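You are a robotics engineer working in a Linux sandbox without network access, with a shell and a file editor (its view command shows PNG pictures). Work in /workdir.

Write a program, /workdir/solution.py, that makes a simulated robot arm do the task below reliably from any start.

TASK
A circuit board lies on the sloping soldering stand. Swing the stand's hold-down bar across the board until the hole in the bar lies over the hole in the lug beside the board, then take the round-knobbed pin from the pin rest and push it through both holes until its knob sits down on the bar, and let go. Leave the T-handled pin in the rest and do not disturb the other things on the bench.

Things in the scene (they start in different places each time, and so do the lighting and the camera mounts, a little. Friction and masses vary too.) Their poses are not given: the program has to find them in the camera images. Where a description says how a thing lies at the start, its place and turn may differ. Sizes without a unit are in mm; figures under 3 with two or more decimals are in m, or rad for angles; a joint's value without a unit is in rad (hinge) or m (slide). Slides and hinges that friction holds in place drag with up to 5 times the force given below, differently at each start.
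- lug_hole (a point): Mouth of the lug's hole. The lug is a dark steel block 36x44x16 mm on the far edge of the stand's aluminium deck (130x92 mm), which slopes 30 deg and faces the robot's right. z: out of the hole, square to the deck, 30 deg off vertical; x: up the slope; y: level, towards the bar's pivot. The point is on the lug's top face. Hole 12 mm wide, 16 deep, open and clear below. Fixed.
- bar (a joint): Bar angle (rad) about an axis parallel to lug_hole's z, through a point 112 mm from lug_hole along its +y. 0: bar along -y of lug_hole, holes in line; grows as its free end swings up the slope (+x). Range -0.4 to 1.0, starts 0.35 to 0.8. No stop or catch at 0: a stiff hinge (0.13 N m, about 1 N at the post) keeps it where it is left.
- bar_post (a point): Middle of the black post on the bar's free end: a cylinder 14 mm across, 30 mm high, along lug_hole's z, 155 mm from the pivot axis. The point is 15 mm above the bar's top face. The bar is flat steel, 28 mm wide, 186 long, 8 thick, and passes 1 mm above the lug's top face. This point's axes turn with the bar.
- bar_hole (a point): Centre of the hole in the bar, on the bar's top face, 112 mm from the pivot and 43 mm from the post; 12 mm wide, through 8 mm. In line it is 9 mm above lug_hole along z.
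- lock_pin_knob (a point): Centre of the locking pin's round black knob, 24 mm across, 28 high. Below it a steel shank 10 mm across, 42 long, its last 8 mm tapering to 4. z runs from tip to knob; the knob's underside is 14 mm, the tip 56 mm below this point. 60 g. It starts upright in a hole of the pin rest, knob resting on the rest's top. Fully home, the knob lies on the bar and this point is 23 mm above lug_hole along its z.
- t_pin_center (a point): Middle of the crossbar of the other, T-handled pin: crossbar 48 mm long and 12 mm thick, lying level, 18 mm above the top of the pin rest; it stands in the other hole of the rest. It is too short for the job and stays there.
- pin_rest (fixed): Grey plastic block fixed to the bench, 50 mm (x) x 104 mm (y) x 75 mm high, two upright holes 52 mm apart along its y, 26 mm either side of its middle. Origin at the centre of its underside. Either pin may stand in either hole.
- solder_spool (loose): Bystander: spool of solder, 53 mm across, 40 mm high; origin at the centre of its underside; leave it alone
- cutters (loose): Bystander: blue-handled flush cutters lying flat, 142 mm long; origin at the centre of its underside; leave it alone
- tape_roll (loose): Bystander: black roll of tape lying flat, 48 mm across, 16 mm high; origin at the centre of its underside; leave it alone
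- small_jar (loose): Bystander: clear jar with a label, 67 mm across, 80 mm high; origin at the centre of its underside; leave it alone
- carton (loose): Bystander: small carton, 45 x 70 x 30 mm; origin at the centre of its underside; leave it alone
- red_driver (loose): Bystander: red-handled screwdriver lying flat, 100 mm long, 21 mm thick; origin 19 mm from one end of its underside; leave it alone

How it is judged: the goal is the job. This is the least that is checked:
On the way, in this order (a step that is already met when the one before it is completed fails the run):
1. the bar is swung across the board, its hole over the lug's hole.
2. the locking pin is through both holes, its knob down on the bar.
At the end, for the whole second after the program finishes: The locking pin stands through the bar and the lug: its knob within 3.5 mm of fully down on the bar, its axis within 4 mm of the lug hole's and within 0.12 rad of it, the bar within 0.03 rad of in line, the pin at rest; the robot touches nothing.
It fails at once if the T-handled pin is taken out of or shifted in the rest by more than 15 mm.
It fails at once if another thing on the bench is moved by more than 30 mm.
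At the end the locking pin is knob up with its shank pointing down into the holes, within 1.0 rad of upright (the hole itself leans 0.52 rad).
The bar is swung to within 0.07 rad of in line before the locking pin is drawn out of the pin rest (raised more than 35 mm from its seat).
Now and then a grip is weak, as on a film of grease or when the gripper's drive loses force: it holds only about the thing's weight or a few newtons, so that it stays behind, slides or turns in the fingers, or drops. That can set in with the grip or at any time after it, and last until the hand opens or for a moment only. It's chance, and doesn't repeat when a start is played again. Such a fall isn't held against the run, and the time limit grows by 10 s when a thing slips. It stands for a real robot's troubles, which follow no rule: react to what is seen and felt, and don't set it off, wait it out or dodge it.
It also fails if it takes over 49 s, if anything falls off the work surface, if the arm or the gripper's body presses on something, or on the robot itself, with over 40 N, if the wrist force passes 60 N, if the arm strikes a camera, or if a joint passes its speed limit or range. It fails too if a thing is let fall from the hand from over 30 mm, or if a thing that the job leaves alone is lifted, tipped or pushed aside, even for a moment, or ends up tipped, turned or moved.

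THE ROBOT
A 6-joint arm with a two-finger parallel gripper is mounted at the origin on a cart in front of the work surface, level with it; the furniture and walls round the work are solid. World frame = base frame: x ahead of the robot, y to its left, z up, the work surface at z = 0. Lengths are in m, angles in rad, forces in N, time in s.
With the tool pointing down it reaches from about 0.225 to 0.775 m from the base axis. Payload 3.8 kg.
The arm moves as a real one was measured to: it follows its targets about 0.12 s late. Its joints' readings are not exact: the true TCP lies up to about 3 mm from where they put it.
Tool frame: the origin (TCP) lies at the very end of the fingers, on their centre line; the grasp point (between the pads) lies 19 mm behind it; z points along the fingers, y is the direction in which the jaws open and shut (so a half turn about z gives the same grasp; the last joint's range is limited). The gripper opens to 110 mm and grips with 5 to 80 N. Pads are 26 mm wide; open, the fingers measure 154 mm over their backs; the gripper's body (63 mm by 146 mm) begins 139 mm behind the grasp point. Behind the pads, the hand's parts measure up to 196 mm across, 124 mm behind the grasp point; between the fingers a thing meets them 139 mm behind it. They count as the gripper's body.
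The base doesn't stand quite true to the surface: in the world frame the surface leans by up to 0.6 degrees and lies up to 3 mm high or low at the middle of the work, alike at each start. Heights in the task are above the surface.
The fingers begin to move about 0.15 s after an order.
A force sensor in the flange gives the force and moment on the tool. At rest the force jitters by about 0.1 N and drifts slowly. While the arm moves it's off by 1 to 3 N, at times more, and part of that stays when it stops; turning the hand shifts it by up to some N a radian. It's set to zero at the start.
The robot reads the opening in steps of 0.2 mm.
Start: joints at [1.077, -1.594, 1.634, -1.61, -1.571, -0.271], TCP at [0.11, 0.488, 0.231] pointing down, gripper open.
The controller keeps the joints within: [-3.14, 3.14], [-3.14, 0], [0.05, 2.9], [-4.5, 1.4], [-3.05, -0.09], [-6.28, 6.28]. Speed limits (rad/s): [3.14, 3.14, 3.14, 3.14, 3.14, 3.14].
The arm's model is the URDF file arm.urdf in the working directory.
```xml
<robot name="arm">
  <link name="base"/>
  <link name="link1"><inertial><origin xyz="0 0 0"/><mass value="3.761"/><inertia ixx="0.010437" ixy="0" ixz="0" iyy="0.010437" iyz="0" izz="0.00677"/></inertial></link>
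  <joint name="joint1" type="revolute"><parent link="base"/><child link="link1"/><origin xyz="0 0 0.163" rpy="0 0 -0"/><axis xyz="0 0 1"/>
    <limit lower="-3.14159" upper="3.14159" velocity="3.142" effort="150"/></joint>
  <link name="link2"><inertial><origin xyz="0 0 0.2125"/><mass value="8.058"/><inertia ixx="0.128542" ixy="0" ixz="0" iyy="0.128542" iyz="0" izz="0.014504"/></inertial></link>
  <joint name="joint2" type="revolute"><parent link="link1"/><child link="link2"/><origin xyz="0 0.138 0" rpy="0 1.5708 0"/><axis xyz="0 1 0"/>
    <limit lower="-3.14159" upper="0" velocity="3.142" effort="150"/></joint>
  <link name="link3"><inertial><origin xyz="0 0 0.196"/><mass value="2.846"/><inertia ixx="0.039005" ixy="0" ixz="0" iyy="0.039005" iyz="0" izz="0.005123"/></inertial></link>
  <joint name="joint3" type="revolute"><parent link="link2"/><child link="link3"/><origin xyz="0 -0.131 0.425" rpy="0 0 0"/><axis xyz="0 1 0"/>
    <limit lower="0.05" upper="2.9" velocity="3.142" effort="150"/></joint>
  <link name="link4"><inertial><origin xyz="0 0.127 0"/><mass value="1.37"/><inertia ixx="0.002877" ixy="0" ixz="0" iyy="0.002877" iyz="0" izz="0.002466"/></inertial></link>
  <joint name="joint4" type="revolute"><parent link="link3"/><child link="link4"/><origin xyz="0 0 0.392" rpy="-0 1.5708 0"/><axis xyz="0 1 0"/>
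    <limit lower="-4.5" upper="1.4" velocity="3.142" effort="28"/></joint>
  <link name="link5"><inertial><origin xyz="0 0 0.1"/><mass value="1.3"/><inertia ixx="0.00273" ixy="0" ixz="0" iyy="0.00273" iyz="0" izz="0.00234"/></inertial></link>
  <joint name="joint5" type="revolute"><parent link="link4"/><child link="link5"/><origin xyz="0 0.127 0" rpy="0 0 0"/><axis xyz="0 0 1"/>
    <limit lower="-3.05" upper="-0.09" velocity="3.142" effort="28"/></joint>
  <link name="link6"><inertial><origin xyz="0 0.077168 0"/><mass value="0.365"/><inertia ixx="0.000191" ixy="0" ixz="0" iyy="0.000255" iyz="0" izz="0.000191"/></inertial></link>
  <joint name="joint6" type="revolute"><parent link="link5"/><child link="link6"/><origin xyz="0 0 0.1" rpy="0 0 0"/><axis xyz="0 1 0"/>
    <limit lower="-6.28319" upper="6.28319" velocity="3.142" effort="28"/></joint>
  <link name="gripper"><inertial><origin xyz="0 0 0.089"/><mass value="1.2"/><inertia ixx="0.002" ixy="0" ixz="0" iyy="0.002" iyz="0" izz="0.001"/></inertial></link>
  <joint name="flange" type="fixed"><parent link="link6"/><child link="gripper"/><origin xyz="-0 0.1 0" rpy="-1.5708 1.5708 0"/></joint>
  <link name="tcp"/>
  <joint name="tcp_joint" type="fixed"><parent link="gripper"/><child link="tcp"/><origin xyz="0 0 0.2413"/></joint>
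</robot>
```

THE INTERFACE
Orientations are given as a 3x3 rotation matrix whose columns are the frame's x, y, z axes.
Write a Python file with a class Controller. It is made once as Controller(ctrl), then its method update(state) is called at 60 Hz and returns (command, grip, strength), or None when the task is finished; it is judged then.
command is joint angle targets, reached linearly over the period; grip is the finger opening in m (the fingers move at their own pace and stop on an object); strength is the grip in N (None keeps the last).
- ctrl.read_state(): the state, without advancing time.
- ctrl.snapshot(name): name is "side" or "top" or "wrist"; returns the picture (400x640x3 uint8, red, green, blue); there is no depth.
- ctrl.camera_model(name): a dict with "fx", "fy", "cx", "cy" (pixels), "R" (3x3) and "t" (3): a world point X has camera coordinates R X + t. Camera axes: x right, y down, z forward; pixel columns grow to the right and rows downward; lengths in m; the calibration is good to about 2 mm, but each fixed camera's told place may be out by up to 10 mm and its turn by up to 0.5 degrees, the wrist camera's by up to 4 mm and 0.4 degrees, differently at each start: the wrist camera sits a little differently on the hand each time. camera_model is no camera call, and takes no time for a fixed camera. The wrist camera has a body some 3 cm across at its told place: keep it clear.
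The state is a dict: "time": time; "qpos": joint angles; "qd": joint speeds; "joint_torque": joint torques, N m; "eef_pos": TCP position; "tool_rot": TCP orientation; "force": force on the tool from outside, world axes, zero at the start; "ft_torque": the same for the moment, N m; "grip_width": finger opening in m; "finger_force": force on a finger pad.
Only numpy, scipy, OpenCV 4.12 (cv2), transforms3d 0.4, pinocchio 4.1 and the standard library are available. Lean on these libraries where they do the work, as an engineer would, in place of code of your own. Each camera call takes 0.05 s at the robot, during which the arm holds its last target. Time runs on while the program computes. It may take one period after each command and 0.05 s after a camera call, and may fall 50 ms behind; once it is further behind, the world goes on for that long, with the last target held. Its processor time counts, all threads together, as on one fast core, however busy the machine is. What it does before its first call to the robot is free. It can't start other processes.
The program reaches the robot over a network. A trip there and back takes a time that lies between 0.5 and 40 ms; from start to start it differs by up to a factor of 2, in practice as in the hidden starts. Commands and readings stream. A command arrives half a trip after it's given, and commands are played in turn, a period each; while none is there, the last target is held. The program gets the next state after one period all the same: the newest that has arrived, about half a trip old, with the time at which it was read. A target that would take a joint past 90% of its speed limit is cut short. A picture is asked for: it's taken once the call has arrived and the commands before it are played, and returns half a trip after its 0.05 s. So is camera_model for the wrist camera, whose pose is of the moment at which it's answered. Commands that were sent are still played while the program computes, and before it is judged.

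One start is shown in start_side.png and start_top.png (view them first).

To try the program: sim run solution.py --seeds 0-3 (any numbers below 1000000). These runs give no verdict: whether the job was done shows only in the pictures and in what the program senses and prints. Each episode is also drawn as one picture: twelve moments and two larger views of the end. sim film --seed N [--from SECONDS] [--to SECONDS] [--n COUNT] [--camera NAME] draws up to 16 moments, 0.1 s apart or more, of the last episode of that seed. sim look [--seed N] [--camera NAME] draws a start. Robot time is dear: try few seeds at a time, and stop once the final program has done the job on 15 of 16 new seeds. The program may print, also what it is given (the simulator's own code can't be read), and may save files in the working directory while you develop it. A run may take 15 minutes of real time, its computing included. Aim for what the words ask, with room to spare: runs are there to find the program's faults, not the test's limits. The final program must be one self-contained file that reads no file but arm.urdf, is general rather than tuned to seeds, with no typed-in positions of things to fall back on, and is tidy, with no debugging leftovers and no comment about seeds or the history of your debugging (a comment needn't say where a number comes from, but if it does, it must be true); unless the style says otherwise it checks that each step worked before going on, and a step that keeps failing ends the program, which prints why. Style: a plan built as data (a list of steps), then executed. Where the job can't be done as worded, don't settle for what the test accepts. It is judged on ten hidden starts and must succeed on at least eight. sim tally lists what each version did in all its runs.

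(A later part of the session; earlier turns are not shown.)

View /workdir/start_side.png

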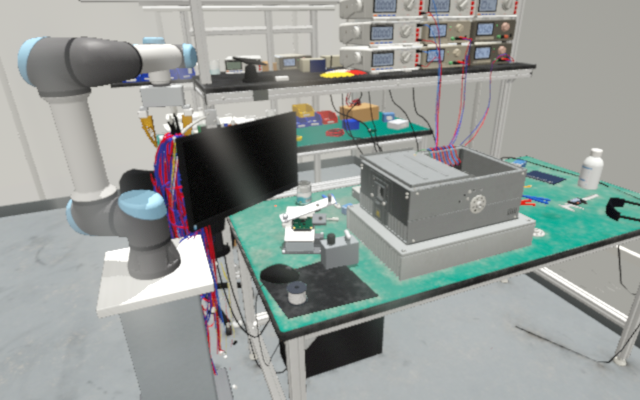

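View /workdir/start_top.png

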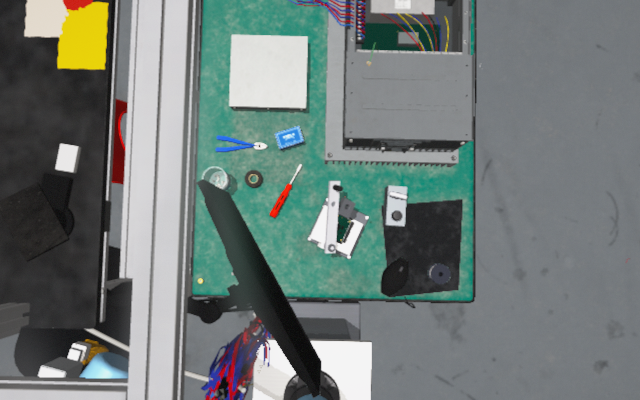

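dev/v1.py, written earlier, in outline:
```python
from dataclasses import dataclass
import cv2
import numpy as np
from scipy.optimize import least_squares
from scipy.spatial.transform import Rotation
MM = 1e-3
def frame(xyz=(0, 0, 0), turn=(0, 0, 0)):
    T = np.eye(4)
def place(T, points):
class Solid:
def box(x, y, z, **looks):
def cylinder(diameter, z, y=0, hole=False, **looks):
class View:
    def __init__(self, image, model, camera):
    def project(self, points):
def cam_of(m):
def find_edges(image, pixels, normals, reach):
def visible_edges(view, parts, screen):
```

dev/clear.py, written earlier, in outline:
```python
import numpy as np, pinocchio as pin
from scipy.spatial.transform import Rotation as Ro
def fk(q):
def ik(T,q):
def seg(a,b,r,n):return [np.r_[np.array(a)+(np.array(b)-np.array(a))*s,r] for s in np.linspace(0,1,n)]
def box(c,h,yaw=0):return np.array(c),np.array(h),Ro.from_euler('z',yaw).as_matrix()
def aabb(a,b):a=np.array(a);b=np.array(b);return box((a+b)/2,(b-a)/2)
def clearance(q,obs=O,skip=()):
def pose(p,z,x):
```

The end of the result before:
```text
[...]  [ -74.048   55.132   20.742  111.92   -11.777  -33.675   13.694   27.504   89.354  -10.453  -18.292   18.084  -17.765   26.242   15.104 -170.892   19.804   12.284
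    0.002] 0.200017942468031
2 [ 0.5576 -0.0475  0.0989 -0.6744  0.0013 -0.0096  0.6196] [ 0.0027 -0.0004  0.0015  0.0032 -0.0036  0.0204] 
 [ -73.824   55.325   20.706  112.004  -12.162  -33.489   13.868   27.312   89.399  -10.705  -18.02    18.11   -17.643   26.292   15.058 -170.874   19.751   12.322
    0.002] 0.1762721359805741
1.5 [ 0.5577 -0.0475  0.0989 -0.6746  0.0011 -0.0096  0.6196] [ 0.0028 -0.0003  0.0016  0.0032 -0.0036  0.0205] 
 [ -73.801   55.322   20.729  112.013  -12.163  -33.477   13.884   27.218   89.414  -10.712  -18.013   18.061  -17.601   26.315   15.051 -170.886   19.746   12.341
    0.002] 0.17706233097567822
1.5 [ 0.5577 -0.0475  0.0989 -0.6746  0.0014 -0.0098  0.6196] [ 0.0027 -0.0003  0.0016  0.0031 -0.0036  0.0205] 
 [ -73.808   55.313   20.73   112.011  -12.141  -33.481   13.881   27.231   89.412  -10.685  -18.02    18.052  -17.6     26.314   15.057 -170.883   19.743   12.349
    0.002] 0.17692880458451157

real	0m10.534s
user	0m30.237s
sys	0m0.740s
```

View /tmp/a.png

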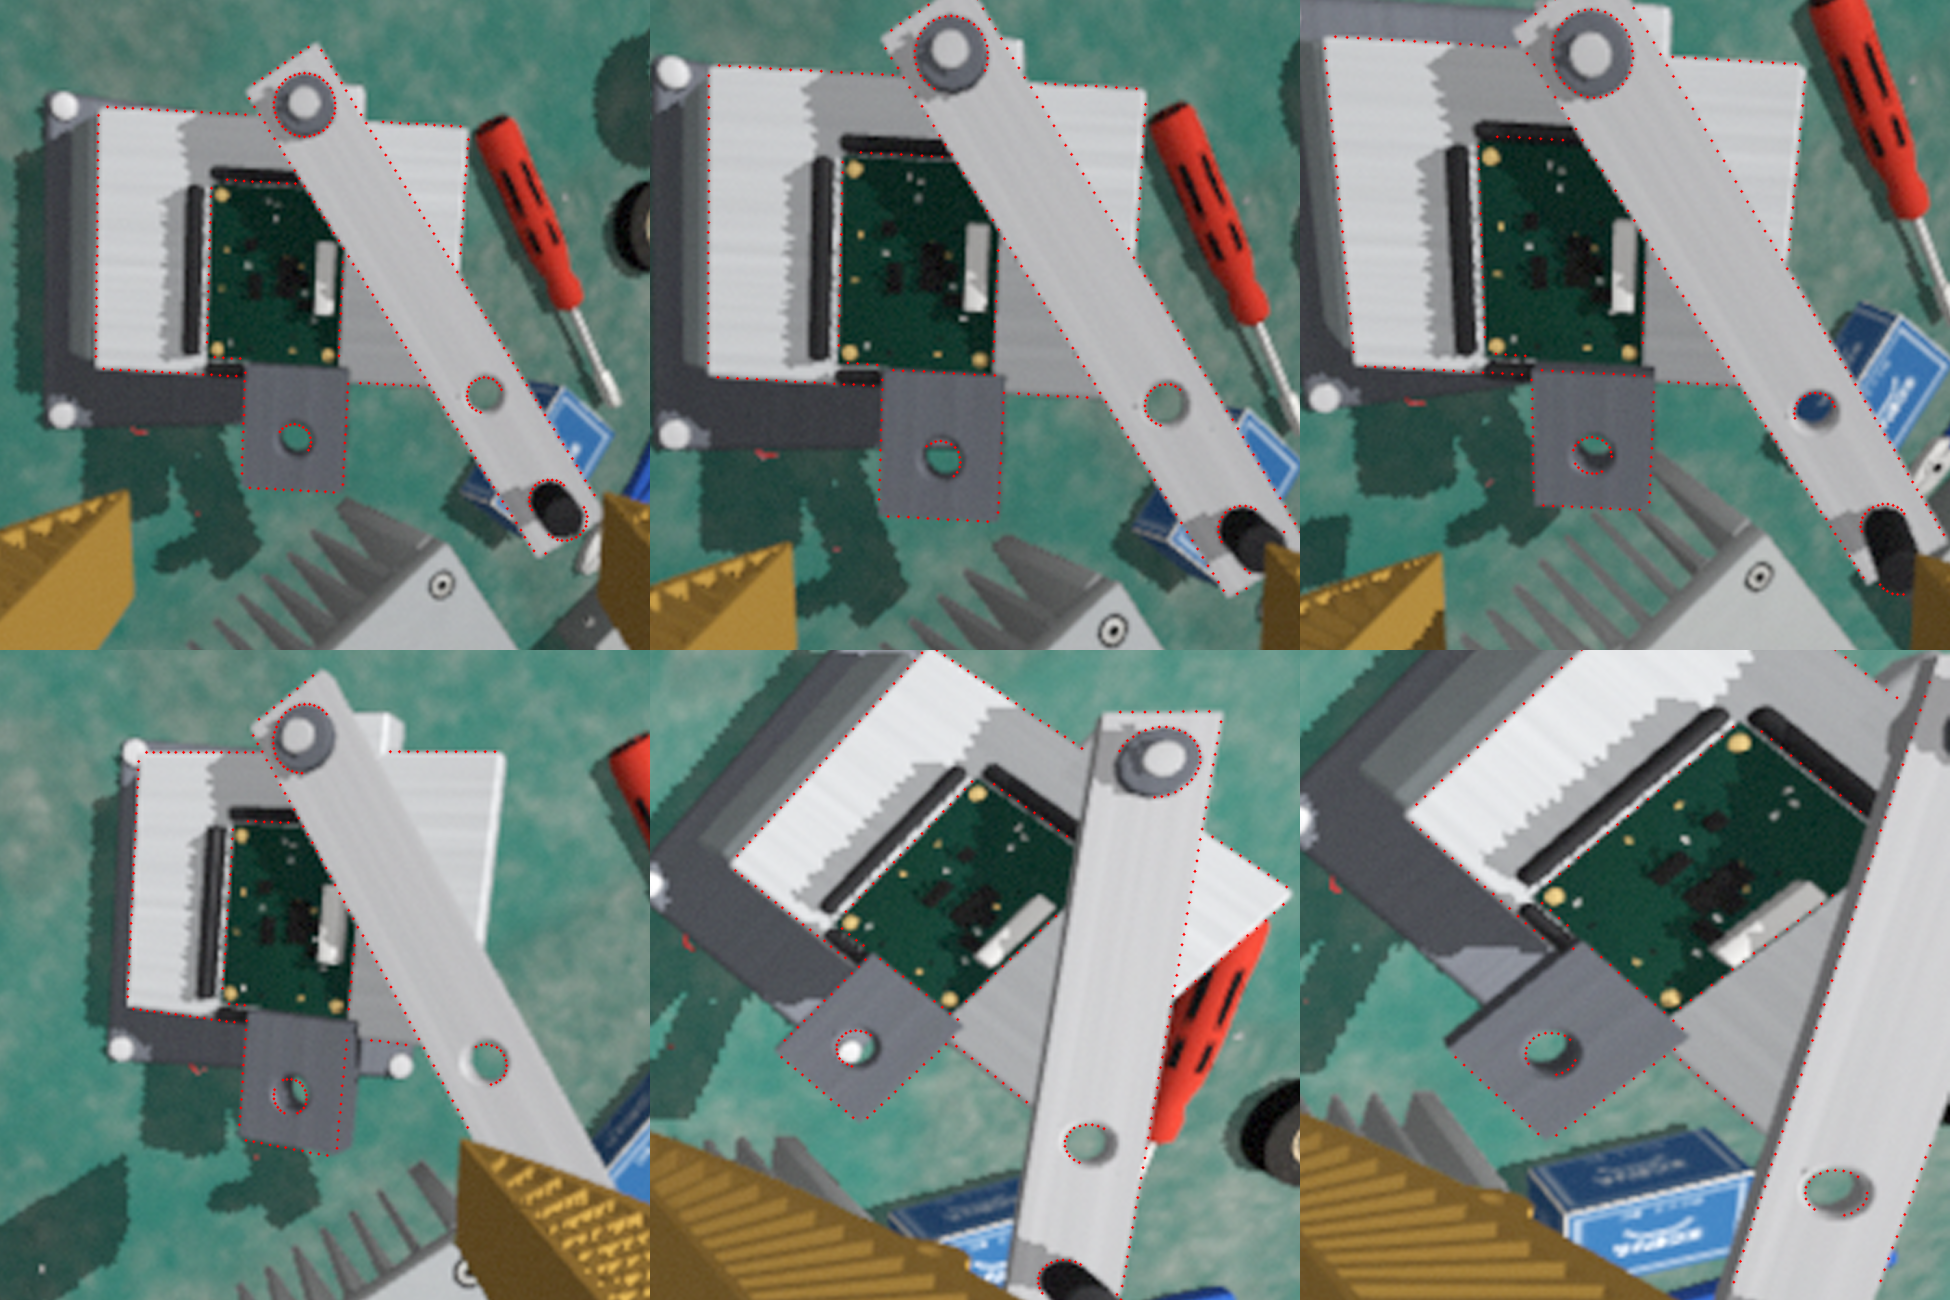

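```bash
cd /workdir/dev; cat > fing.py <<'E'
from v1 import *
import pickle
np.set_printoptions(precision=2,suppress=True,linewidth=170)
log,sh=pickle.load(open('data/survey.pkl','rb'))
def tcp(st):
    T=np.eye(4);T[:3,:3]=st['tool_rot'];T[:3,3]=st['eef_pos'];return T
MOUNT=np.linalg.inv(tcp(sh[3][3]))@cam_of(sh[3][2]);m=sh[3][2]
V=View(None,m,MOUNT)
def meas(P,dP,T):
    px=V.project(P);t=V.project(P+1e-4*T)-px;n=t[:,::-1]*(-1,1);n/=np.linalg.norm(n,axis=1,keepdims=True)
    g=((V.project(P+1e-3*dP)-px)*n).sum(1);o=[]
    for i in range(40):
        a=cv2.imread(f'looks/wrist_{i}.png').astype('f');y=np.clip((np.minimum(a[...,2],a[...,1]*1.3)-a[...,0])/(a.sum(2)+30)*600,0,100)
        off,s=find_edges(np.dstack([y,y,y]),px,n,10);o.append(off/g)
    return np.mean(o,0),np.median(o,0)
z=-np.arange(.004,.11,.008)
print(z*1000)
for s in(1,-1):
    print('outer',*(x-z*330 for x in meas(np.c_[z*0-.013,s*(.055-z*.33),z],np.array([0,s,0]),np.array([0,-s*.33,1]))),sep='\n')
    print('inner far dy',*meas(np.c_[z*0+.013,z*0+s*.055,z][:9],np.array([0,s,0]),np.array([0,0,1])),sep='\n')
    x=np.linspace(-.01,.01,5);print('tip dy',meas(np.c_[x,x*0+s*.055,x*0],np.array([0,s,0]),np.array([1,0,0]))[0])
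E
python3 fing.py
```

```text
[  -4.  -12.  -20.  -28.  -36.  -44.  -52.  -60.  -68.  -76.  -84.  -92. -100. -108.]
outer
[      3.19       6.46      10.62      14.46      18.19 2078149.47  264745.24 1082542.22 1346030.14 1511886.24  676251.03 2155152.62 2306653.2       37.64]
[ 2.01  5.8  10.09 13.87 17.88 21.37 24.68 27.72 30.36 32.77 35.17 40.78 38.22 38.02]
inner far dy
[1.91 1.24 1.22 1.2  1.18 1.15 1.13 1.09 1.07]
[1.86 0.77 0.73 0.83 0.81 0.77 0.79 0.78 0.73]
tip dy [1.62 1.66 1.64 1.6  1.74]
outer
[      2.09       6.96      10.31      14.06      17.86      20.49      23.02      23.88      27.8       29.84      31.27      32.77 -132059.23      36.88]
[ 0.86  6.43  9.91 13.71 17.53 20.23 22.69 25.08 28.61 31.16 32.3  36.64 35.6  36.24]
inner far dy
[ 0.12 -0.28 -0.75 -0.36 -0.39 -0.26 -0.29 -0.32 -0.37]
[ 0.11 -0.52 -0.97 -0.53 -0.63 -0.31 -0.37 -0.47 -0.4 ]
tip dy [0.14 0.01 0.12 0.19 0.2 ]
```

```bash
cd /workdir/dev; cat > v2.py <<'E'
from v1 import *
def features(image):
    red, green, blue = cv2.split(image)
    level = np.log(red + green + blue + 15)
    greenness = np.clip((green - red) / (green + red + 10) / 0.15, 0, 1)
    mat = np.median(level[::4, ::4][greenness[::4, ::4] > 0.9])
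    return cv2.merge([greenness, np.clip(level - mat, -1.2, 0.7)])
def onplane(view,px,z):
    d=view.camera[:3,:3]@np.r_[(px-view.centre)/view.focal,1];o=view.camera[:3,3];return o+d*(z-o[2])/d[2]
def search(view, feat, model, guesses, span, ground):
    best=(-1,None)
    for p in guesses:
        parts=model(p)
        hulls=[(cv2.convexHull(view.project(place(T,s.corners)).astype('f'))[:,0],s.shade) for s,T in parts if s.shade]
        pts=np.vstack([h for h,_ in hulls]);lo=np.floor(pts.min(0)).astype(int)-4;hi=np.ceil(pts.max(0)).astype(int)+5
        t=np.full((hi[1]-lo[1],hi[0]-lo[0],2),ground,'f');mask=np.zeros(t.shape[:2],np.uint8)
        for h,sh in hulls:
            h=np.round((h-lo)*16).astype(np.int32);cv2.fillConvexPoly(t,h,sh,shift=4);cv2.fillConvexPoly(mask,h,1,shift=4)
        mask=cv2.dilate(mask,np.ones((7,7),np.uint8))
        size=hi-lo+2*np.array(span)
        roi=cv2.warpAffine(feat,np.float32([[1,0,span[0]-lo[0]],[0,1,span[1]-lo[1]]]),tuple(int(x) for x in size),flags=cv2.INTER_NEAREST)
        w=(t-t[mask>0].mean(0))*mask[...,None]
        # least squared difference from the painted picture, as the share of its variance explained
        c=cv2.matchTemplate(roi,w,cv2.TM_CCORR)/(w**2).sum()
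        _,s,_,at=cv2.minMaxLoc(c)
        if s>best[0]:
            q=np.array(p,float);q[:3]=onplane(view,view.project(q[None,:3])[0]+at-span,p[2]);best=(s,q)
    return best
BR,DK=(0,.55),(0,-1.1)
STAND=[box((-74,55.4),(20.7,112),(-20,-12),shade=BR),box((-33.5,13.9),(27.2,89.4),(-12,-10.6),shade=(1,-1)),box((-18,18),(-18,26),(-16,0),shade=(0,-.25)),cylinder(12,(-16,0),hole=True)]
BAR=[box((-14,14),(-171,15),(1,9),shade=BR),cylinder(12,(1,9),-112,hole=True),cylinder(20,(9,12)),cylinder(14,(9,39),-155,edges='outline',shade=DK)]
def stand(p):
    G=lug_frame(p);B=G@frame((0,.112,0),(0,0,p[6]));return [(s,G) for s in STAND]+[(s,B) for s in BAR]
REST=[box((-25,25),(-52,52),(-75,0),shade=(0,-.1)),box((-25,25),(-52,52),(0,0),shade=(0,.3),edges=None),cylinder(24,(0,28),26,edges='outline',shade=DK)]
def rest(p):
    G=frame(p[:3],(0,0,p[3]));return [(s,G) for s in REST]
if __name__=='__main__':
    import pickle,time,glob
    np.set_printoptions(precision=3,suppress=True,linewidth=170)
    D=[pickle.load(open(f,'rb')) for f in sorted(glob.glob('data/p0_*.pkl'))];m=D[1]['top'][1];out=[];R=[]
    for i in range(40):
        im=cv2.imread(f'looks/top_{i}.png');V=View(im[:,:,::-1].astype('f'),m,cam_of(m));t0=time.process_time();f=features(V.image)
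        s,p=search(V,f,stand,[(.56,0,.1,b,0,0,a) for b in np.arange(-1.1,.35,.15) for a in(.42,.72)],(90,65),(1,0))
        s,p=search(V,f,stand,[(*p[:3],p[3]+b,0,0,a) for b in np.arange(-.12,.13,.04) for a in np.arange(.35,.81,.075)],(4,4),(1,0))
        t1=time.process_time()
        s2,r=search(V,f,rest,[(.53,-.2,.075,e+b) for e in(-np.pi/2,np.pi/2) for b in np.arange(-.6,.61,.2)],(60,45),(.6,-.4))
        s2,r=search(V,f,rest,[(*r[:3],r[3]+b) for b in np.arange(-.15,.16,.05)],(4,4),(.6,-.4))
        print(i,round(s,2),p,round(s2,2),r,round(t1-t0,3),round(time.process_time()-t1,3));R.append((p,r))
        im=cv2.resize(im,None,fx=2,fy=2,interpolation=cv2.INTER_CUBIC)
        for so,T in stand(p)+rest(r):
            for u in V.project(place(T,so.rim[::2])):cv2.circle(im,tuple(np.round(u*2+.5).astype(int)),0,(0,0,255),-1)
        out.append(im[240:540,460:860])
    pickle.dump(R,open('data/coarse.pkl','wb'))
    cv2.imwrite('/tmp/a.png',np.vstack([np.hstack(out[i*5:i*5+5]) for i in range(4)]));cv2.imwrite('/tmp/b.png',np.vstack([np.hstack(out[i*5:i*5+5]) for i in range(4,8)]))
E
python3 v2.py
```

View /tmp/a.png

View /tmp/b.png

```text
0 0.65 [ 0.552 -0.091  0.1   -0.72   0.     0.     0.725] 0.81 [ 0.543 -0.211  0.075 -1.571] 0.686 0.187
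1 0.67 [ 0.576  0.081  0.1   -0.17   0.     0.     0.5  ] 0.9 [ 0.549 -0.174  0.075  1.621] 0.67 0.122
2 0.69 [ 0.57  -0.036  0.1   -0.68   0.     0.     0.65 ] 0.81 [ 0.556 -0.213  0.075 -1.671] 0.462 0.118
3 0.71 [ 0.55   0.003  0.1   -0.39   0.     0.     0.425] 0.79 [ 0.538 -0.205  0.075 -1.471] 0.612 0.191
4 0.67 [ 0.547  0.073  0.1   -0.68   0.     0.     0.65 ] 0.89 [ 0.506 -0.179  0.075  1.721] 0.707 0.194
5 0.67 [ 0.659  0.11   0.1   -0.61   0.     0.     0.425] 0.86 [ 0.527 -0.2    0.075  1.421] 0.703 0.181
6 0.6 [ 0.542 -0.026  0.1   -0.54   0.     0.     0.8  ] 0.8 [ 0.543 -0.184  0.075  1.621] 0.617 0.116
7 0.72 [ 0.568  0.047  0.1   -0.54   0.     0.     0.425] 0.81 [ 0.57  -0.203  0.075  1.671] 0.519 0.19
8 0.67 [ 0.526  0.06   0.1   -0.24   0.     0.     0.725] 0.89 [ 0.525 -0.195  0.075  1.421] 0.687 0.191
9 0.66 [ 0.56  -0.023  0.1   -0.35   0.     0.     0.725] 0.88 [ 0.554 -0.198  0.075 -1.771] 0.697 0.19
10 0.61 [ 0.539  0.021  0.1   -0.62   0.     0.     0.575] 0.85 [ 0.522 -0.166  0.075 -1.621] 0.68 0.136
11 0.73 [ 0.568  0.003  0.1   -0.73   0.     0.     0.425] 0.76 [ 0.53  -0.229  0.075 -1.421] 0.424 0.114
12 0.69 [ 0.568  0.034  0.1   -0.62   0.     0.     0.5  ] 0.77 [ 0.512 -0.179  0.075 -1.421] 0.686 0.187
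13 0.6 [ 0.68   0.123  0.1   -0.53   0.     0.     0.35 ] 0.83 [ 0.575 -0.203  0.075 -1.421] 0.696 0.185
14 0.66 [ 0.539 -0.062  0.1   -0.23   0.     0.     0.65 ] 0.91 [ 0.522 -0.189  0.075 -1.521] 0.661 0.143
15 0.56 [ 0.576  0.031  0.1   -0.72   0.     0.     0.65 ] 0.87 [ 0.514 -0.197  0.075 -1.571] 0.43 0.116
16 0.66 [ 0.555  0.044  0.1   -0.53   0.     0.     0.65 ] 0.83 [ 0.512 -0.187  0.075 -1.771] 0.456 0.18
17 0.65 [ 0.544  0.008  0.1   -0.5    0.     0.     0.425] 0.78 [ 0.541 -0.211  0.075 -1.421] 0.677 0.188
18 0.64 [ 0.591  0.055  0.1   -0.69   0.     0.     0.8  ] 0.82 [ 0.535 -0.2    0.075  1.521] 0.696 0.185
19 0.64 [ 0.524  0.018  0.1   -0.69   0.     0.     0.5  ] 0.89 [ 0.546 -0.179  0.075  1.521] 0.488 0.117
20 0.65 [ 0.534 -0.013  0.1   -0.39   0.     0.     0.5  ] 0.64 [ 0.514 -0.205  0.075  1.621] 0.437 0.116
21 0.59 [ 0.506  0.036  0.1   -0.72   0.     0.     0.65 ] 0.82 [ 0.535 -0.189  0.075 -1.371] 0.601 0.188
22 0.68 [ 0.583  0.065  0.1   -0.32   0.     0.     0.5  ] 0.85 [ 0.538 -0.184  0.075 -1.771] 0.691 0.188
23 0.69 [ 0.576 -0.021  0.1   -0.68   0.     0.     0.65 ] 0.85 [ 0.554 -0.192  0.075  1.621] 0.692 0.181
24 0.6 [ 0.623  0.063  0.1   -0.46   0.     0.     0.65 ] 0.89 [ 0.546 -0.195  0.075  1.621] 0.542 0.119
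25 0.65 [ 0.602  0.083  0.1   -0.53   0.     0.     0.35 ] 0.76 [ 0.519 -0.16   0.075 -1.771] 0.42 0.159
26 0.6 [ 0.563 -0.005  0.1   -0.35   0.     0.     0.725] 0.82 [ 0.527 -0.187  0.075 -1.521] 0.547 0.125
27 0.66 [ 0.542 -0.039  0.1   -0.54   0.     0.     0.725] 0.87 [ 0.556 -0.206  0.075  1.421] 0.461 0.153
28 0.73 [ 0.586  0.044  0.1   -0.65   0.     0.     0.35 ] 0.89 [ 0.527 -0.163  0.075 -1.521] 0.609 0.123
29 0.71 [ 0.49  -0.021  0.1   -0.61   0.     0.     0.425] 0.83 [ 0.488 -0.207  0.075  1.371] 0.441 0.12
30 0.61 [ 0.55  -0.044  0.1   -0.42   0.     0.     0.725] 0.82 [ 0.562 -0.214  0.075 -1.621] 0.424 0.112
31 0.68 [ 0.55  -0.041  0.1   -0.46   0.     0.     0.65 ] 0.83 [ 0.509 -0.21   0.075 -1.371] 0.42 0.123
32 0.69 [ 0.568 -0.018  0.1   -0.53   0.     0.     0.65 ] 0.89 [ 0.554 -0.166  0.075  1.671] 0.469 0.128
33 0.64 [ 0.539  0.026  0.1   -0.61   0.     0.     0.65 ] 0.78 [ 0.504 -0.2    0.075  1.421] 0.595 0.158
34 0.58 [ 0.576 -0.026  0.1   -0.28   0.     0.     0.5  ] 0.85 [ 0.564 -0.179  0.075 -1.521] 0.561 0.184
35 0.63 [ 0.529  0.06   0.1   -0.24   0.     0.     0.425] 0.83 [ 0.498 -0.197  0.075 -1.471] 0.644 0.175
36 0.56 [ 0.557  0.044  0.1   -0.5    0.     0.     0.65 ] 0.82 [ 0.517 -0.213  0.075  1.421] 0.522 0.185
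37 0.72 [ 0.542  0.018  0.1   -0.35   0.     0.     0.5  ] 0.82 [ 0.514 -0.179  0.075 -1.721] 0.592 0.187
38 0.59 [ 0.524  0.003  0.1   -0.43   0.     0.     0.8  ] 0.81 [ 0.49  -0.194  0.075  1.521] 0.698 0.184
39 0.68 [ 0.547 -0.052  0.1   -0.43   0.     0.     0.5  ] 0.85 [ 0.564 -0.229  0.075 -1.421] 0.688 0.191
```

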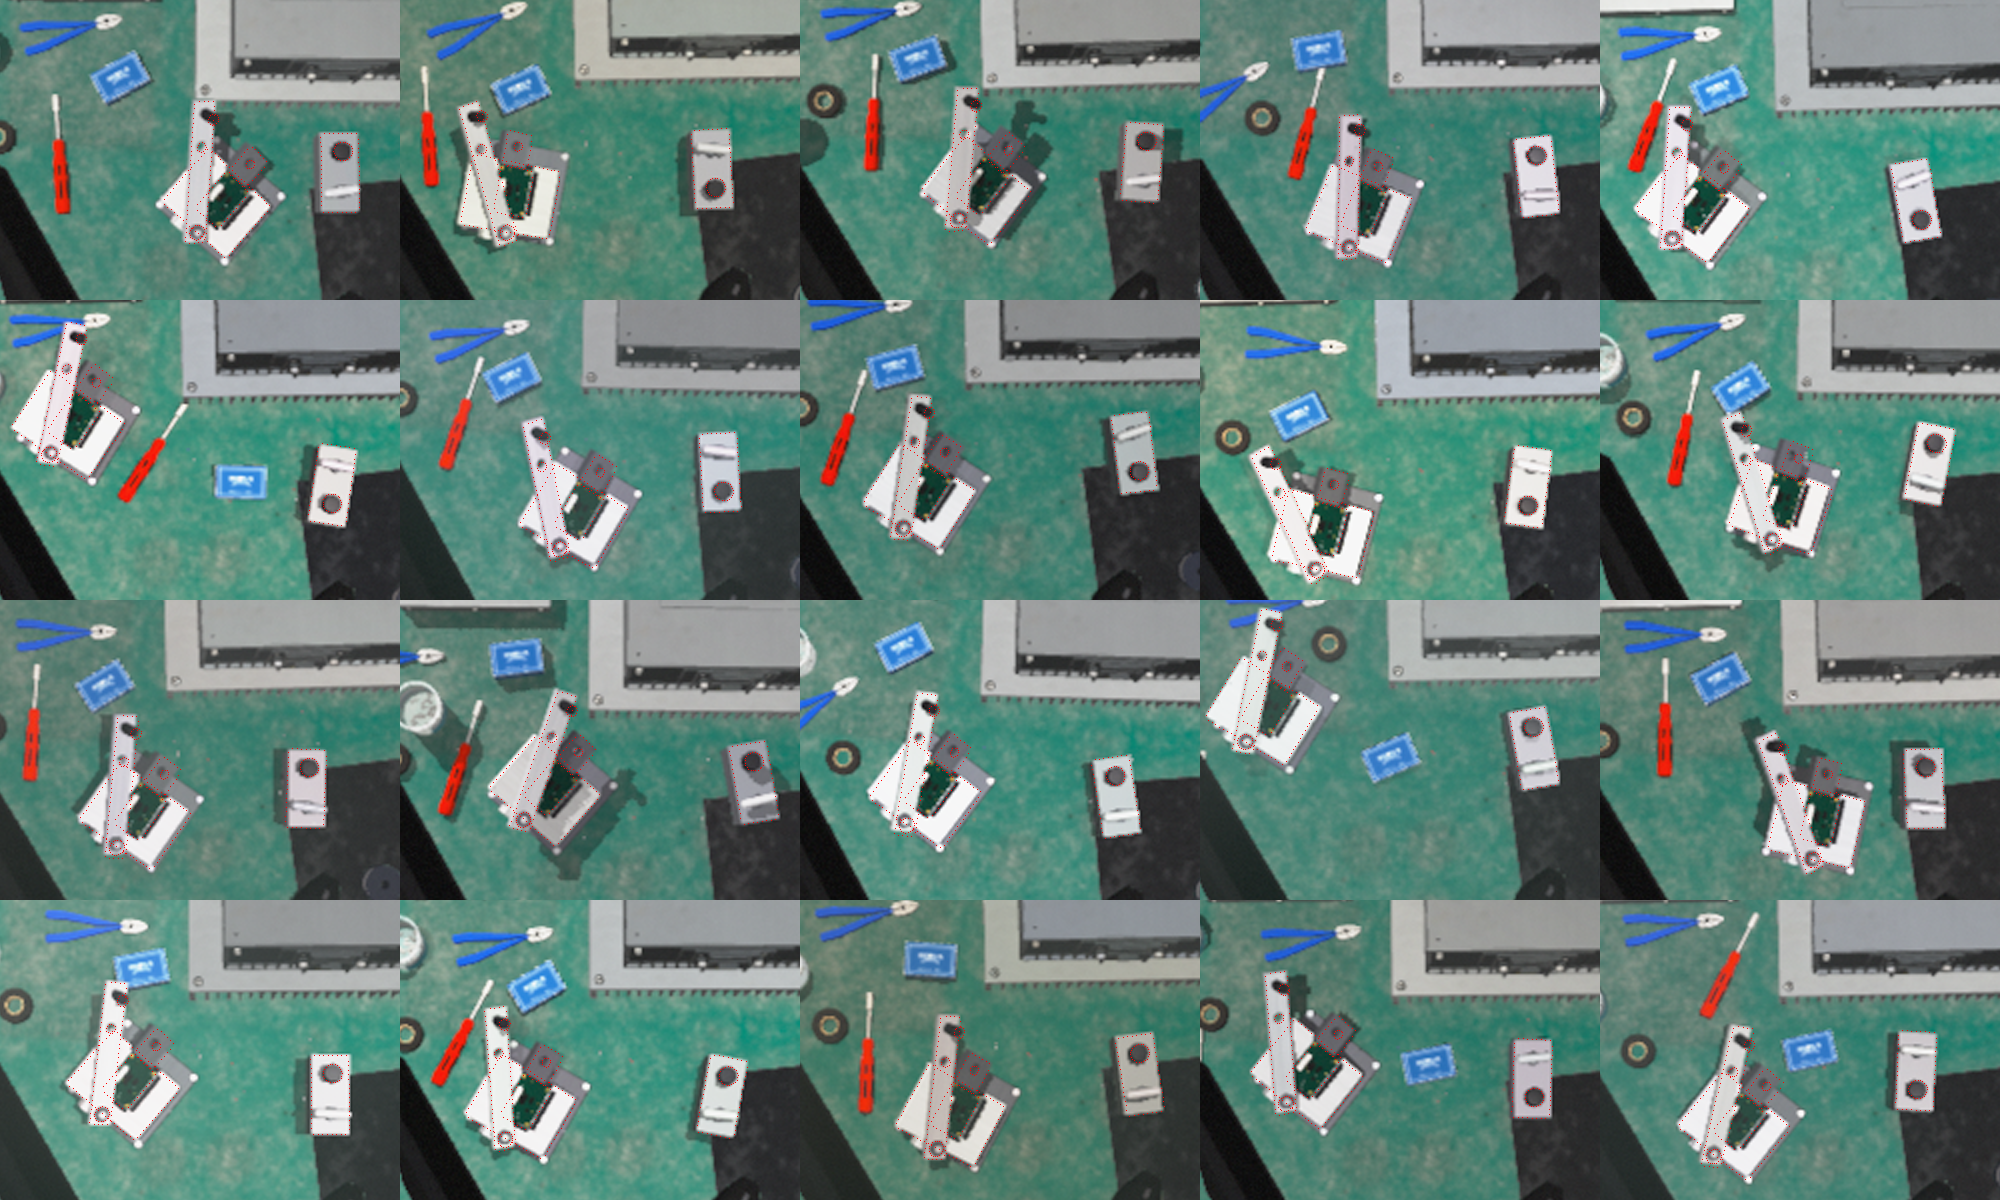

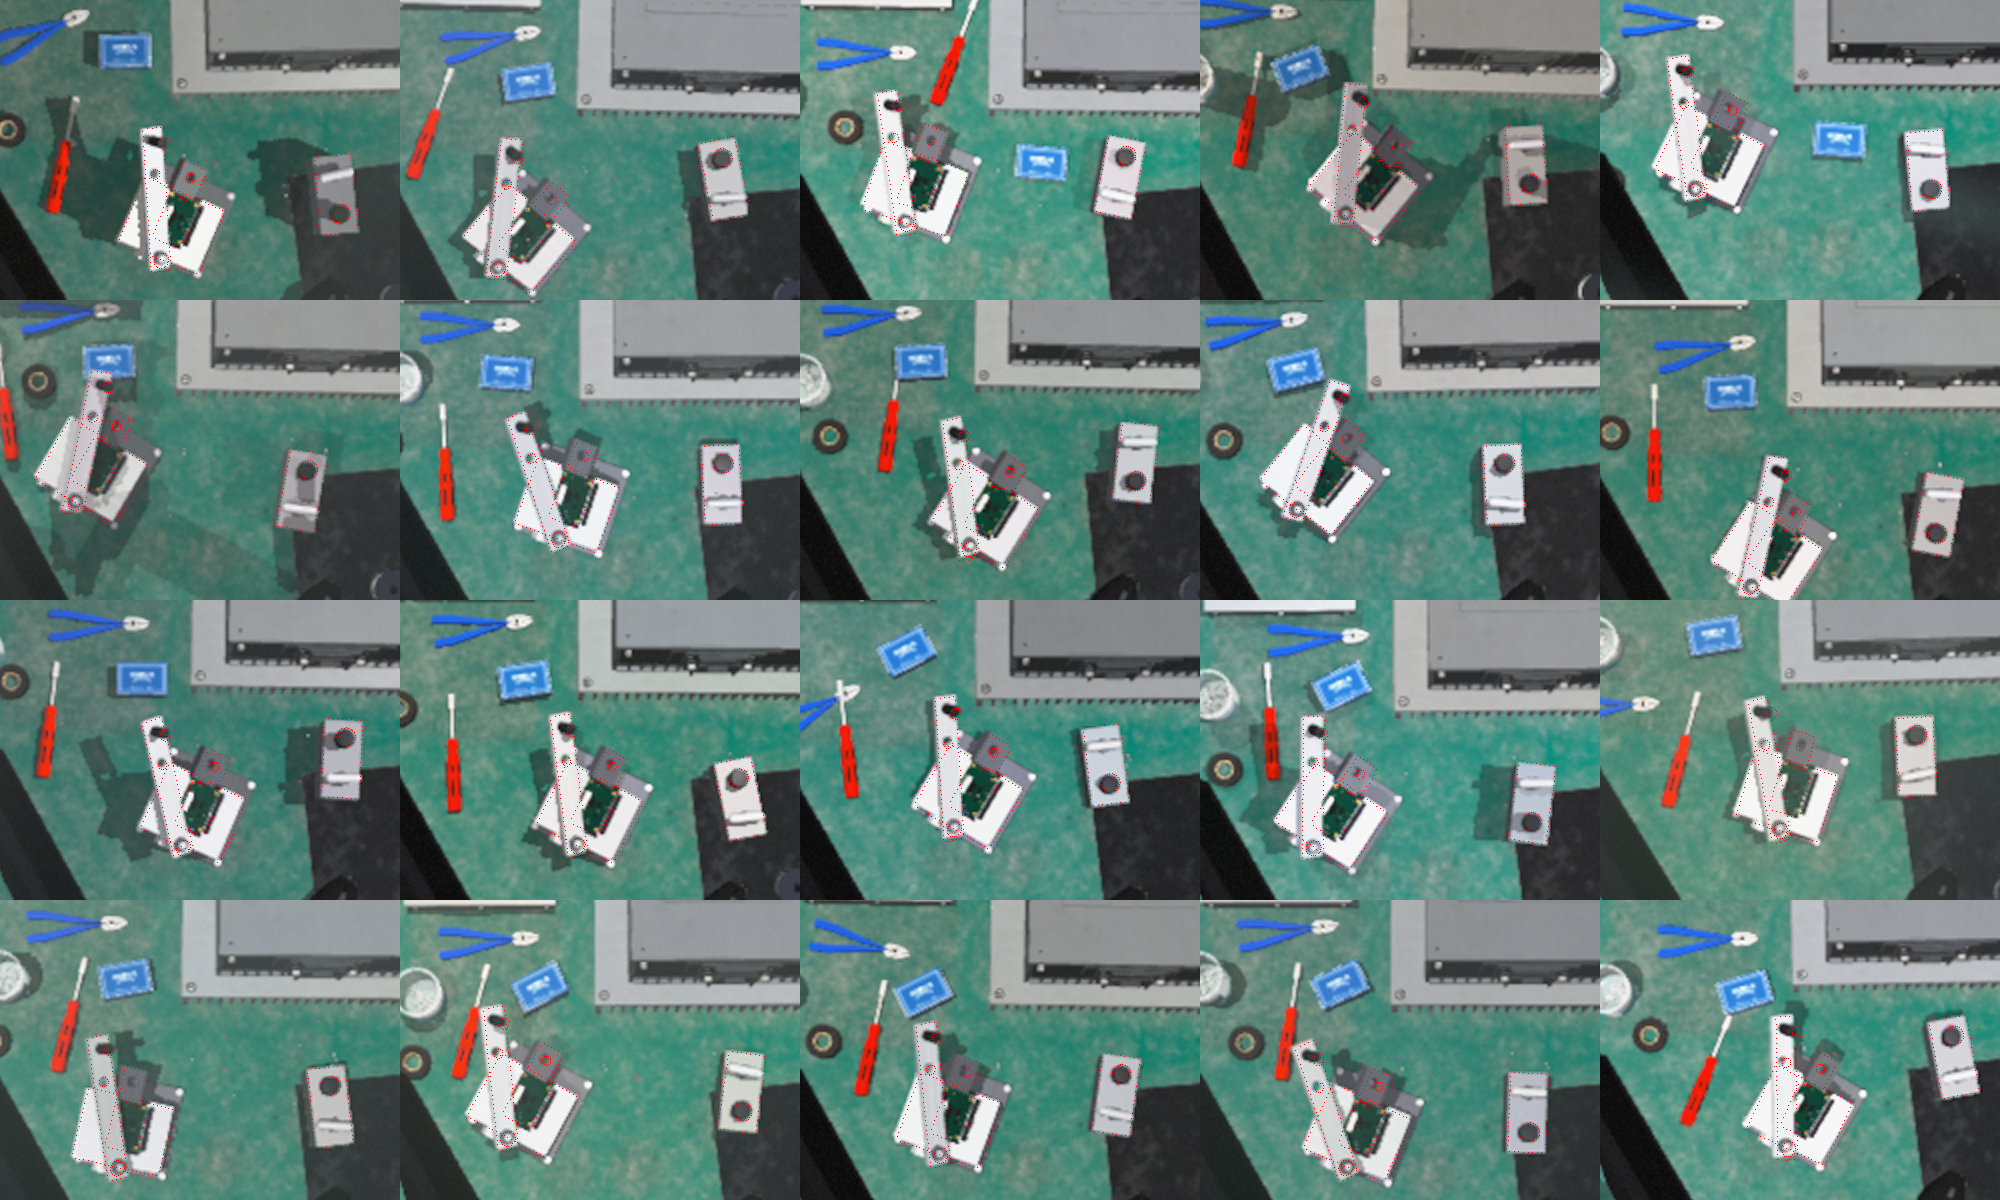

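```bash
cd /workdir/dev; cat > ev.py <<'E'
from clear import *
import pickle
R=pickle.load(open('data/coarse.pkl','rb'))
for k in('rod','shelf','post','beam','canti','chair'):O.pop(k)
H['fingers']=seg((0,.025,-.012),(0,.04,-.12),.016,6)+seg((0,-.025,-.012),(0,-.04,-.12),.016,6);H['bracket']=seg((0,-.05,-.14),(0,.05,-.14),.025,7)
def Rz(a):T=np.eye(4);T[:3,:3]=Ro.from_euler('z',a).as_matrix();return T
def tr(*p):T=np.eye(4);T[:3,3]=p;return T
def gr(t):return pose((0,0,0),(np.sin(t),0,-np.cos(t)),(1,0,0))
def sc(Ts):
    c=min(min((d+(.02 if n in('shoulder','upper') else 0),d,n,o) for d,n,o in clearance(ik(T,QW))) for T in Ts);return c
for i,(p,r) in enumerate(R):
    if i not in(0,1,4,5,8,13,14,18,21,29,35,39):continue
    G=lug(p[:3],p[3]);print(i,p,r)
    for t in(0,.2,.35):
        ins=max((sc([G@tr(0,0,z)@Rz(-np.pi/2+ro)@gr(t) for z in(.017,.075)]),ro) for ro in np.arange(-1.2,1.3,.3).round(1))
        post=max((sc([G@tr(0,.112,0)@Rz(a)@tr(0,-.155,z)@Rz(-np.pi/2+ro)@gr(t) for z in(.017,.08) for a in(0,p[6])]),ro) for ro in(-.5,-.25,0,.25,.5))
        K=tr(*r[:3])@Rz(r[3])@tr(0,.026,0);y=r[3]+np.pi/2 if r[3]<0 else r[3]-np.pi/2
        pk=max((sc([tr(*K[:3,3])@tr(0,0,z)@Rz(y+ro)@gr(t) for z in(.008,.07)]),ro) for ro in(-.4,0,.4))
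        print('   ',t,'post',post[0][1:],post[1],'pick',pk[0][1:],pk[1],'ins',ins[0][1:],ins[1])
E
python3 ev.py | sed 's/np.float64//g'
```

```text
0 [ 0.552 -0.091  0.1   -0.72   0.     0.     0.725] [ 0.543 -0.211  0.075 -1.571]
    0 post ((0.013), 'upper', 'monitor') 0 pick ((0.002), 'upper', 'monitor') 0.4 ins ((0.017), 'shoulder', 'monitor') 1.2
    0.2 post ((0.037), 'fingers', 'base') -0.25 pick ((0.018), 'upper', 'monitor') 0 ins ((0.026), 'shoulder', 'monitor') -1.2
    0.35 post ((0.038), 'fingers', 'base') -0.25 pick ((0.025), 'shoulder', 'monitor') 0 ins ((0.034), 'shoulder', 'monitor') -1.2
1 [ 0.576  0.081  0.1   -0.17   0.     0.     0.5  ] [ 0.549 -0.174  0.075  1.621]
    0 post ((0.018), 'body', 'chassis') -0.25 pick ((0.031), 'upper', 'monitor') 0.4 ins ((0.059), 'body', 'chassis') 0.0
    0.2 post ((0.051), 'w2', 'monitor') -0.5 pick ((0.033), 'shoulder', 'monitor') -0.4 ins ((0.061), 'w2', 'monitor') -0.9
    0.35 post ((0.043), 'fingers', 'base') 0 pick ((0.031), 'shoulder', 'monitor') -0.4 ins ((0.05), 'w2', 'monitor') 0.3
4 [ 0.547  0.073  0.1   -0.68   0.     0.     0.65 ] [ 0.506 -0.179  0.075  1.721]
    0 post ((0.037), 'w2', 'monitor') 0.5 pick ((0.031), 'shoulder', 'monitor') 0.4 ins ((0.031), 'w2', 'monitor') 1.2
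    0.2 post ((0.017), 'w2', 'monitor') 0.5 pick ((0.027), 'shoulder', 'monitor') -0.4 ins ((0.018), 'w2', 'monitor') 1.2
    0.35 post ((-0.003), 'w2', 'monitor') 0.5 pick ((0.023), 'shoulder', 'monitor') -0.4 ins ((0.008), 'w2', 'monitor') 1.2
5 [ 0.659  0.11   0.1   -0.61   0.     0.     0.425] [ 0.527 -0.2    0.075  1.421]
    0 post ((0.017), 'body', 'chassis') -0.5 pick ((0.03), 'upper', 'monitor') 0.4 ins ((0.055), 'body', 'chassis') -0.3
    0.2 post ((0.047), 'w2', 'monitor') -0.25 pick ((0.03), 'shoulder', 'monitor') -0.4 ins ((0.049), 'w2', 'monitor') -1.2
    0.35 post ((0.041), 'w2', 'monitor') 0.25 pick ((0.03), 'shoulder', 'monitor') -0.4 ins ((0.047), 'w2', 'monitor') 0.9
8 [ 0.526  0.06   0.1   -0.24   0.     0.     0.725] [ 0.525 -0.195  0.075  1.421]
    0 post ((0.047), 'fingers', 'monitor') 0.5 pick ((0.032), 'shoulder', 'monitor') 0.4 ins ((0.036), 'shoulder', 'monitor') 1.2
    0.2 post ((0.048), 'fingers', 'monitor') 0.5 pick ((0.031), 'shoulder', 'monitor') -0.4 ins ((0.052), 'w2', 'monitor') -1.2
    0.35 post ((0.026), 'shoulder', 'monitor') 0.5 pick ((0.03), 'shoulder', 'monitor') -0.4 ins ((0.021), 'shoulder', 'monitor') 1.2
13 [ 0.68   0.123  0.1   -0.53   0.     0.     0.35 ] [ 0.575 -0.203  0.075 -1.421]
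    0 post ((0.009), 'body', 'chassis') -0.5 pick ((0.005), 'body', 'chassis') 0 ins ((0.042), 'w3', 'chassis') -0.6
    0.2 post ((0.043), 'body', 'chassis') -0.5 pick ((0.012), 'fingers', 'base') 0 ins ((0.06), 'w2', 'monitor') -1.2
    0.35 post ((0.042), 'w2', 'monitor') 0 pick ((0.014), 'fingers', 'base') 0 ins ((0.044), 'w2', 'monitor') 0.6
14 [ 0.539 -0.062  0.1   -0.23   0.     0.     0.65 ] [ 0.522 -0.189  0.075 -1.521]
    0 post ((-0.005), 'upper', 'monitor') 0.5 pick ((0.018), 'upper', 'monitor') 0.4 ins ((0.013), 'upper', 'monitor') 1.2
    0.2 post ((0.041), 'fingers', 'base') -0.25 pick ((0.033), 'shoulder', 'monitor') -0.4 ins ((0.029), 'shoulder', 'monitor') -1.2
    0.35 post ((0.022), 'shoulder', 'monitor') -0.25 pick ((0.031), 'shoulder', 'monitor') -0.4 ins ((0.034), 'shoulder', 'monitor') -1.2
18 [ 0.591  0.055  0.1   -0.69   0.     0.     0.8  ] [ 0.535 -0.2    0.075  1.521]
    0 post ((0.024), 'fingers', 'base') -0.25 pick ((0.026), 'upper', 'monitor') 0.4 ins ((0.039), 'shoulder', 'monitor') 0.0
    0.2 post ((0.02), 'fingers', 'base') 0 pick ((0.03), 'shoulder', 'monitor') -0.4 ins ((0.041), 'w2', 'monitor') 0.9
    0.35 post ((0.016), 'fingers', 'base') 0.25 pick ((0.028), 'shoulder', 'monitor') -0.4 ins ((0.039), 'fingers', 'base') 1.2
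21 [ 0.506  0.036  0.1   -0.72   0.     0.     0.65 ] [ 0.535 -0.189  0.075 -1.371]
    0 post ((0.036), 'w2', 'monitor') 0.5 pick ((0.015), 'upper', 'monitor') 0 ins ((0.024), 'w2', 'monitor') 1.2
    0.2 post ((0.01), 'w2', 'monitor') 0.5 pick ((0.051), 'fingers', 'base') -0.4 ins ((0.009), 'w2', 'monitor') 1.2
    0.35 post ((-0.015), 'w2', 'monitor') 0.5 pick ((0.03), 'shoulder', 'monitor') -0.4 ins ((-0.002), 'w2', 'monitor') 1.2
29 [ 0.49  -0.021  0.1   -0.61   0.     0.     0.425] [ 0.488 -0.207  0.075  1.371]
    0 post ((0.019), 'shoulder', 'monitor') 0.5 pick ((0.027), 'shoulder', 'monitor') 0.4 ins ((0.018), 'shoulder', 'monitor') 1.2
    0.2 post ((0.017), 'shoulder', 'monitor') 0 pick ((0.026), 'shoulder', 'monitor') -0.4 ins ((0.043), 'w2', 'monitor') -1.2
    0.35 post ((0.006), 'shoulder', 'monitor') 0.5 pick ((0.025), 'shoulder', 'monitor') -0.4 ins ((0.021), 'w2', 'monitor') -1.2
35 [ 0.529  0.06   0.1   -0.24   0.     0.     0.425] [ 0.498 -0.197  0.075 -1.471]
    0 post ((0.037), 'shoulder', 'monitor') 0 pick ((0.023), 'upper', 'monitor') 0.4 ins ((0.036), 'shoulder', 'monitor') 1.2
    0.2 post ((0.033), 'shoulder', 'monitor') 0.25 pick ((0.03), 'shoulder', 'monitor') -0.4 ins ((0.053), 'w2', 'monitor') -1.2
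    0.35 post ((0.047), 'w2', 'monitor') 0.25 pick ((0.027), 'shoulder', 'monitor') -0.4 ins ((0.022), 'shoulder', 'monitor') 0.6
39 [ 0.547 -0.052  0.1   -0.43   0.     0.     0.5  ] [ 0.564 -0.229  0.075 -1.421]
    0 post ((0.011), 'upper', 'monitor') 0.5 pick ((-0.011), 'upper', 'monitor') 0 ins ((0.022), 'shoulder', 'monitor') 1.2
    0.2 post ((0.021), 'shoulder', 'monitor') 0 pick ((0.001), 'upper', 'monitor') 0 ins ((0.03), 'shoulder', 'monitor') -1.2
    0.35 post ((0.02), 'shoulder', 'monitor') 0 pick ((0.024), 'fingers', 'base') 0 ins ((0.055), 'fingers', 'base') -1.2
```

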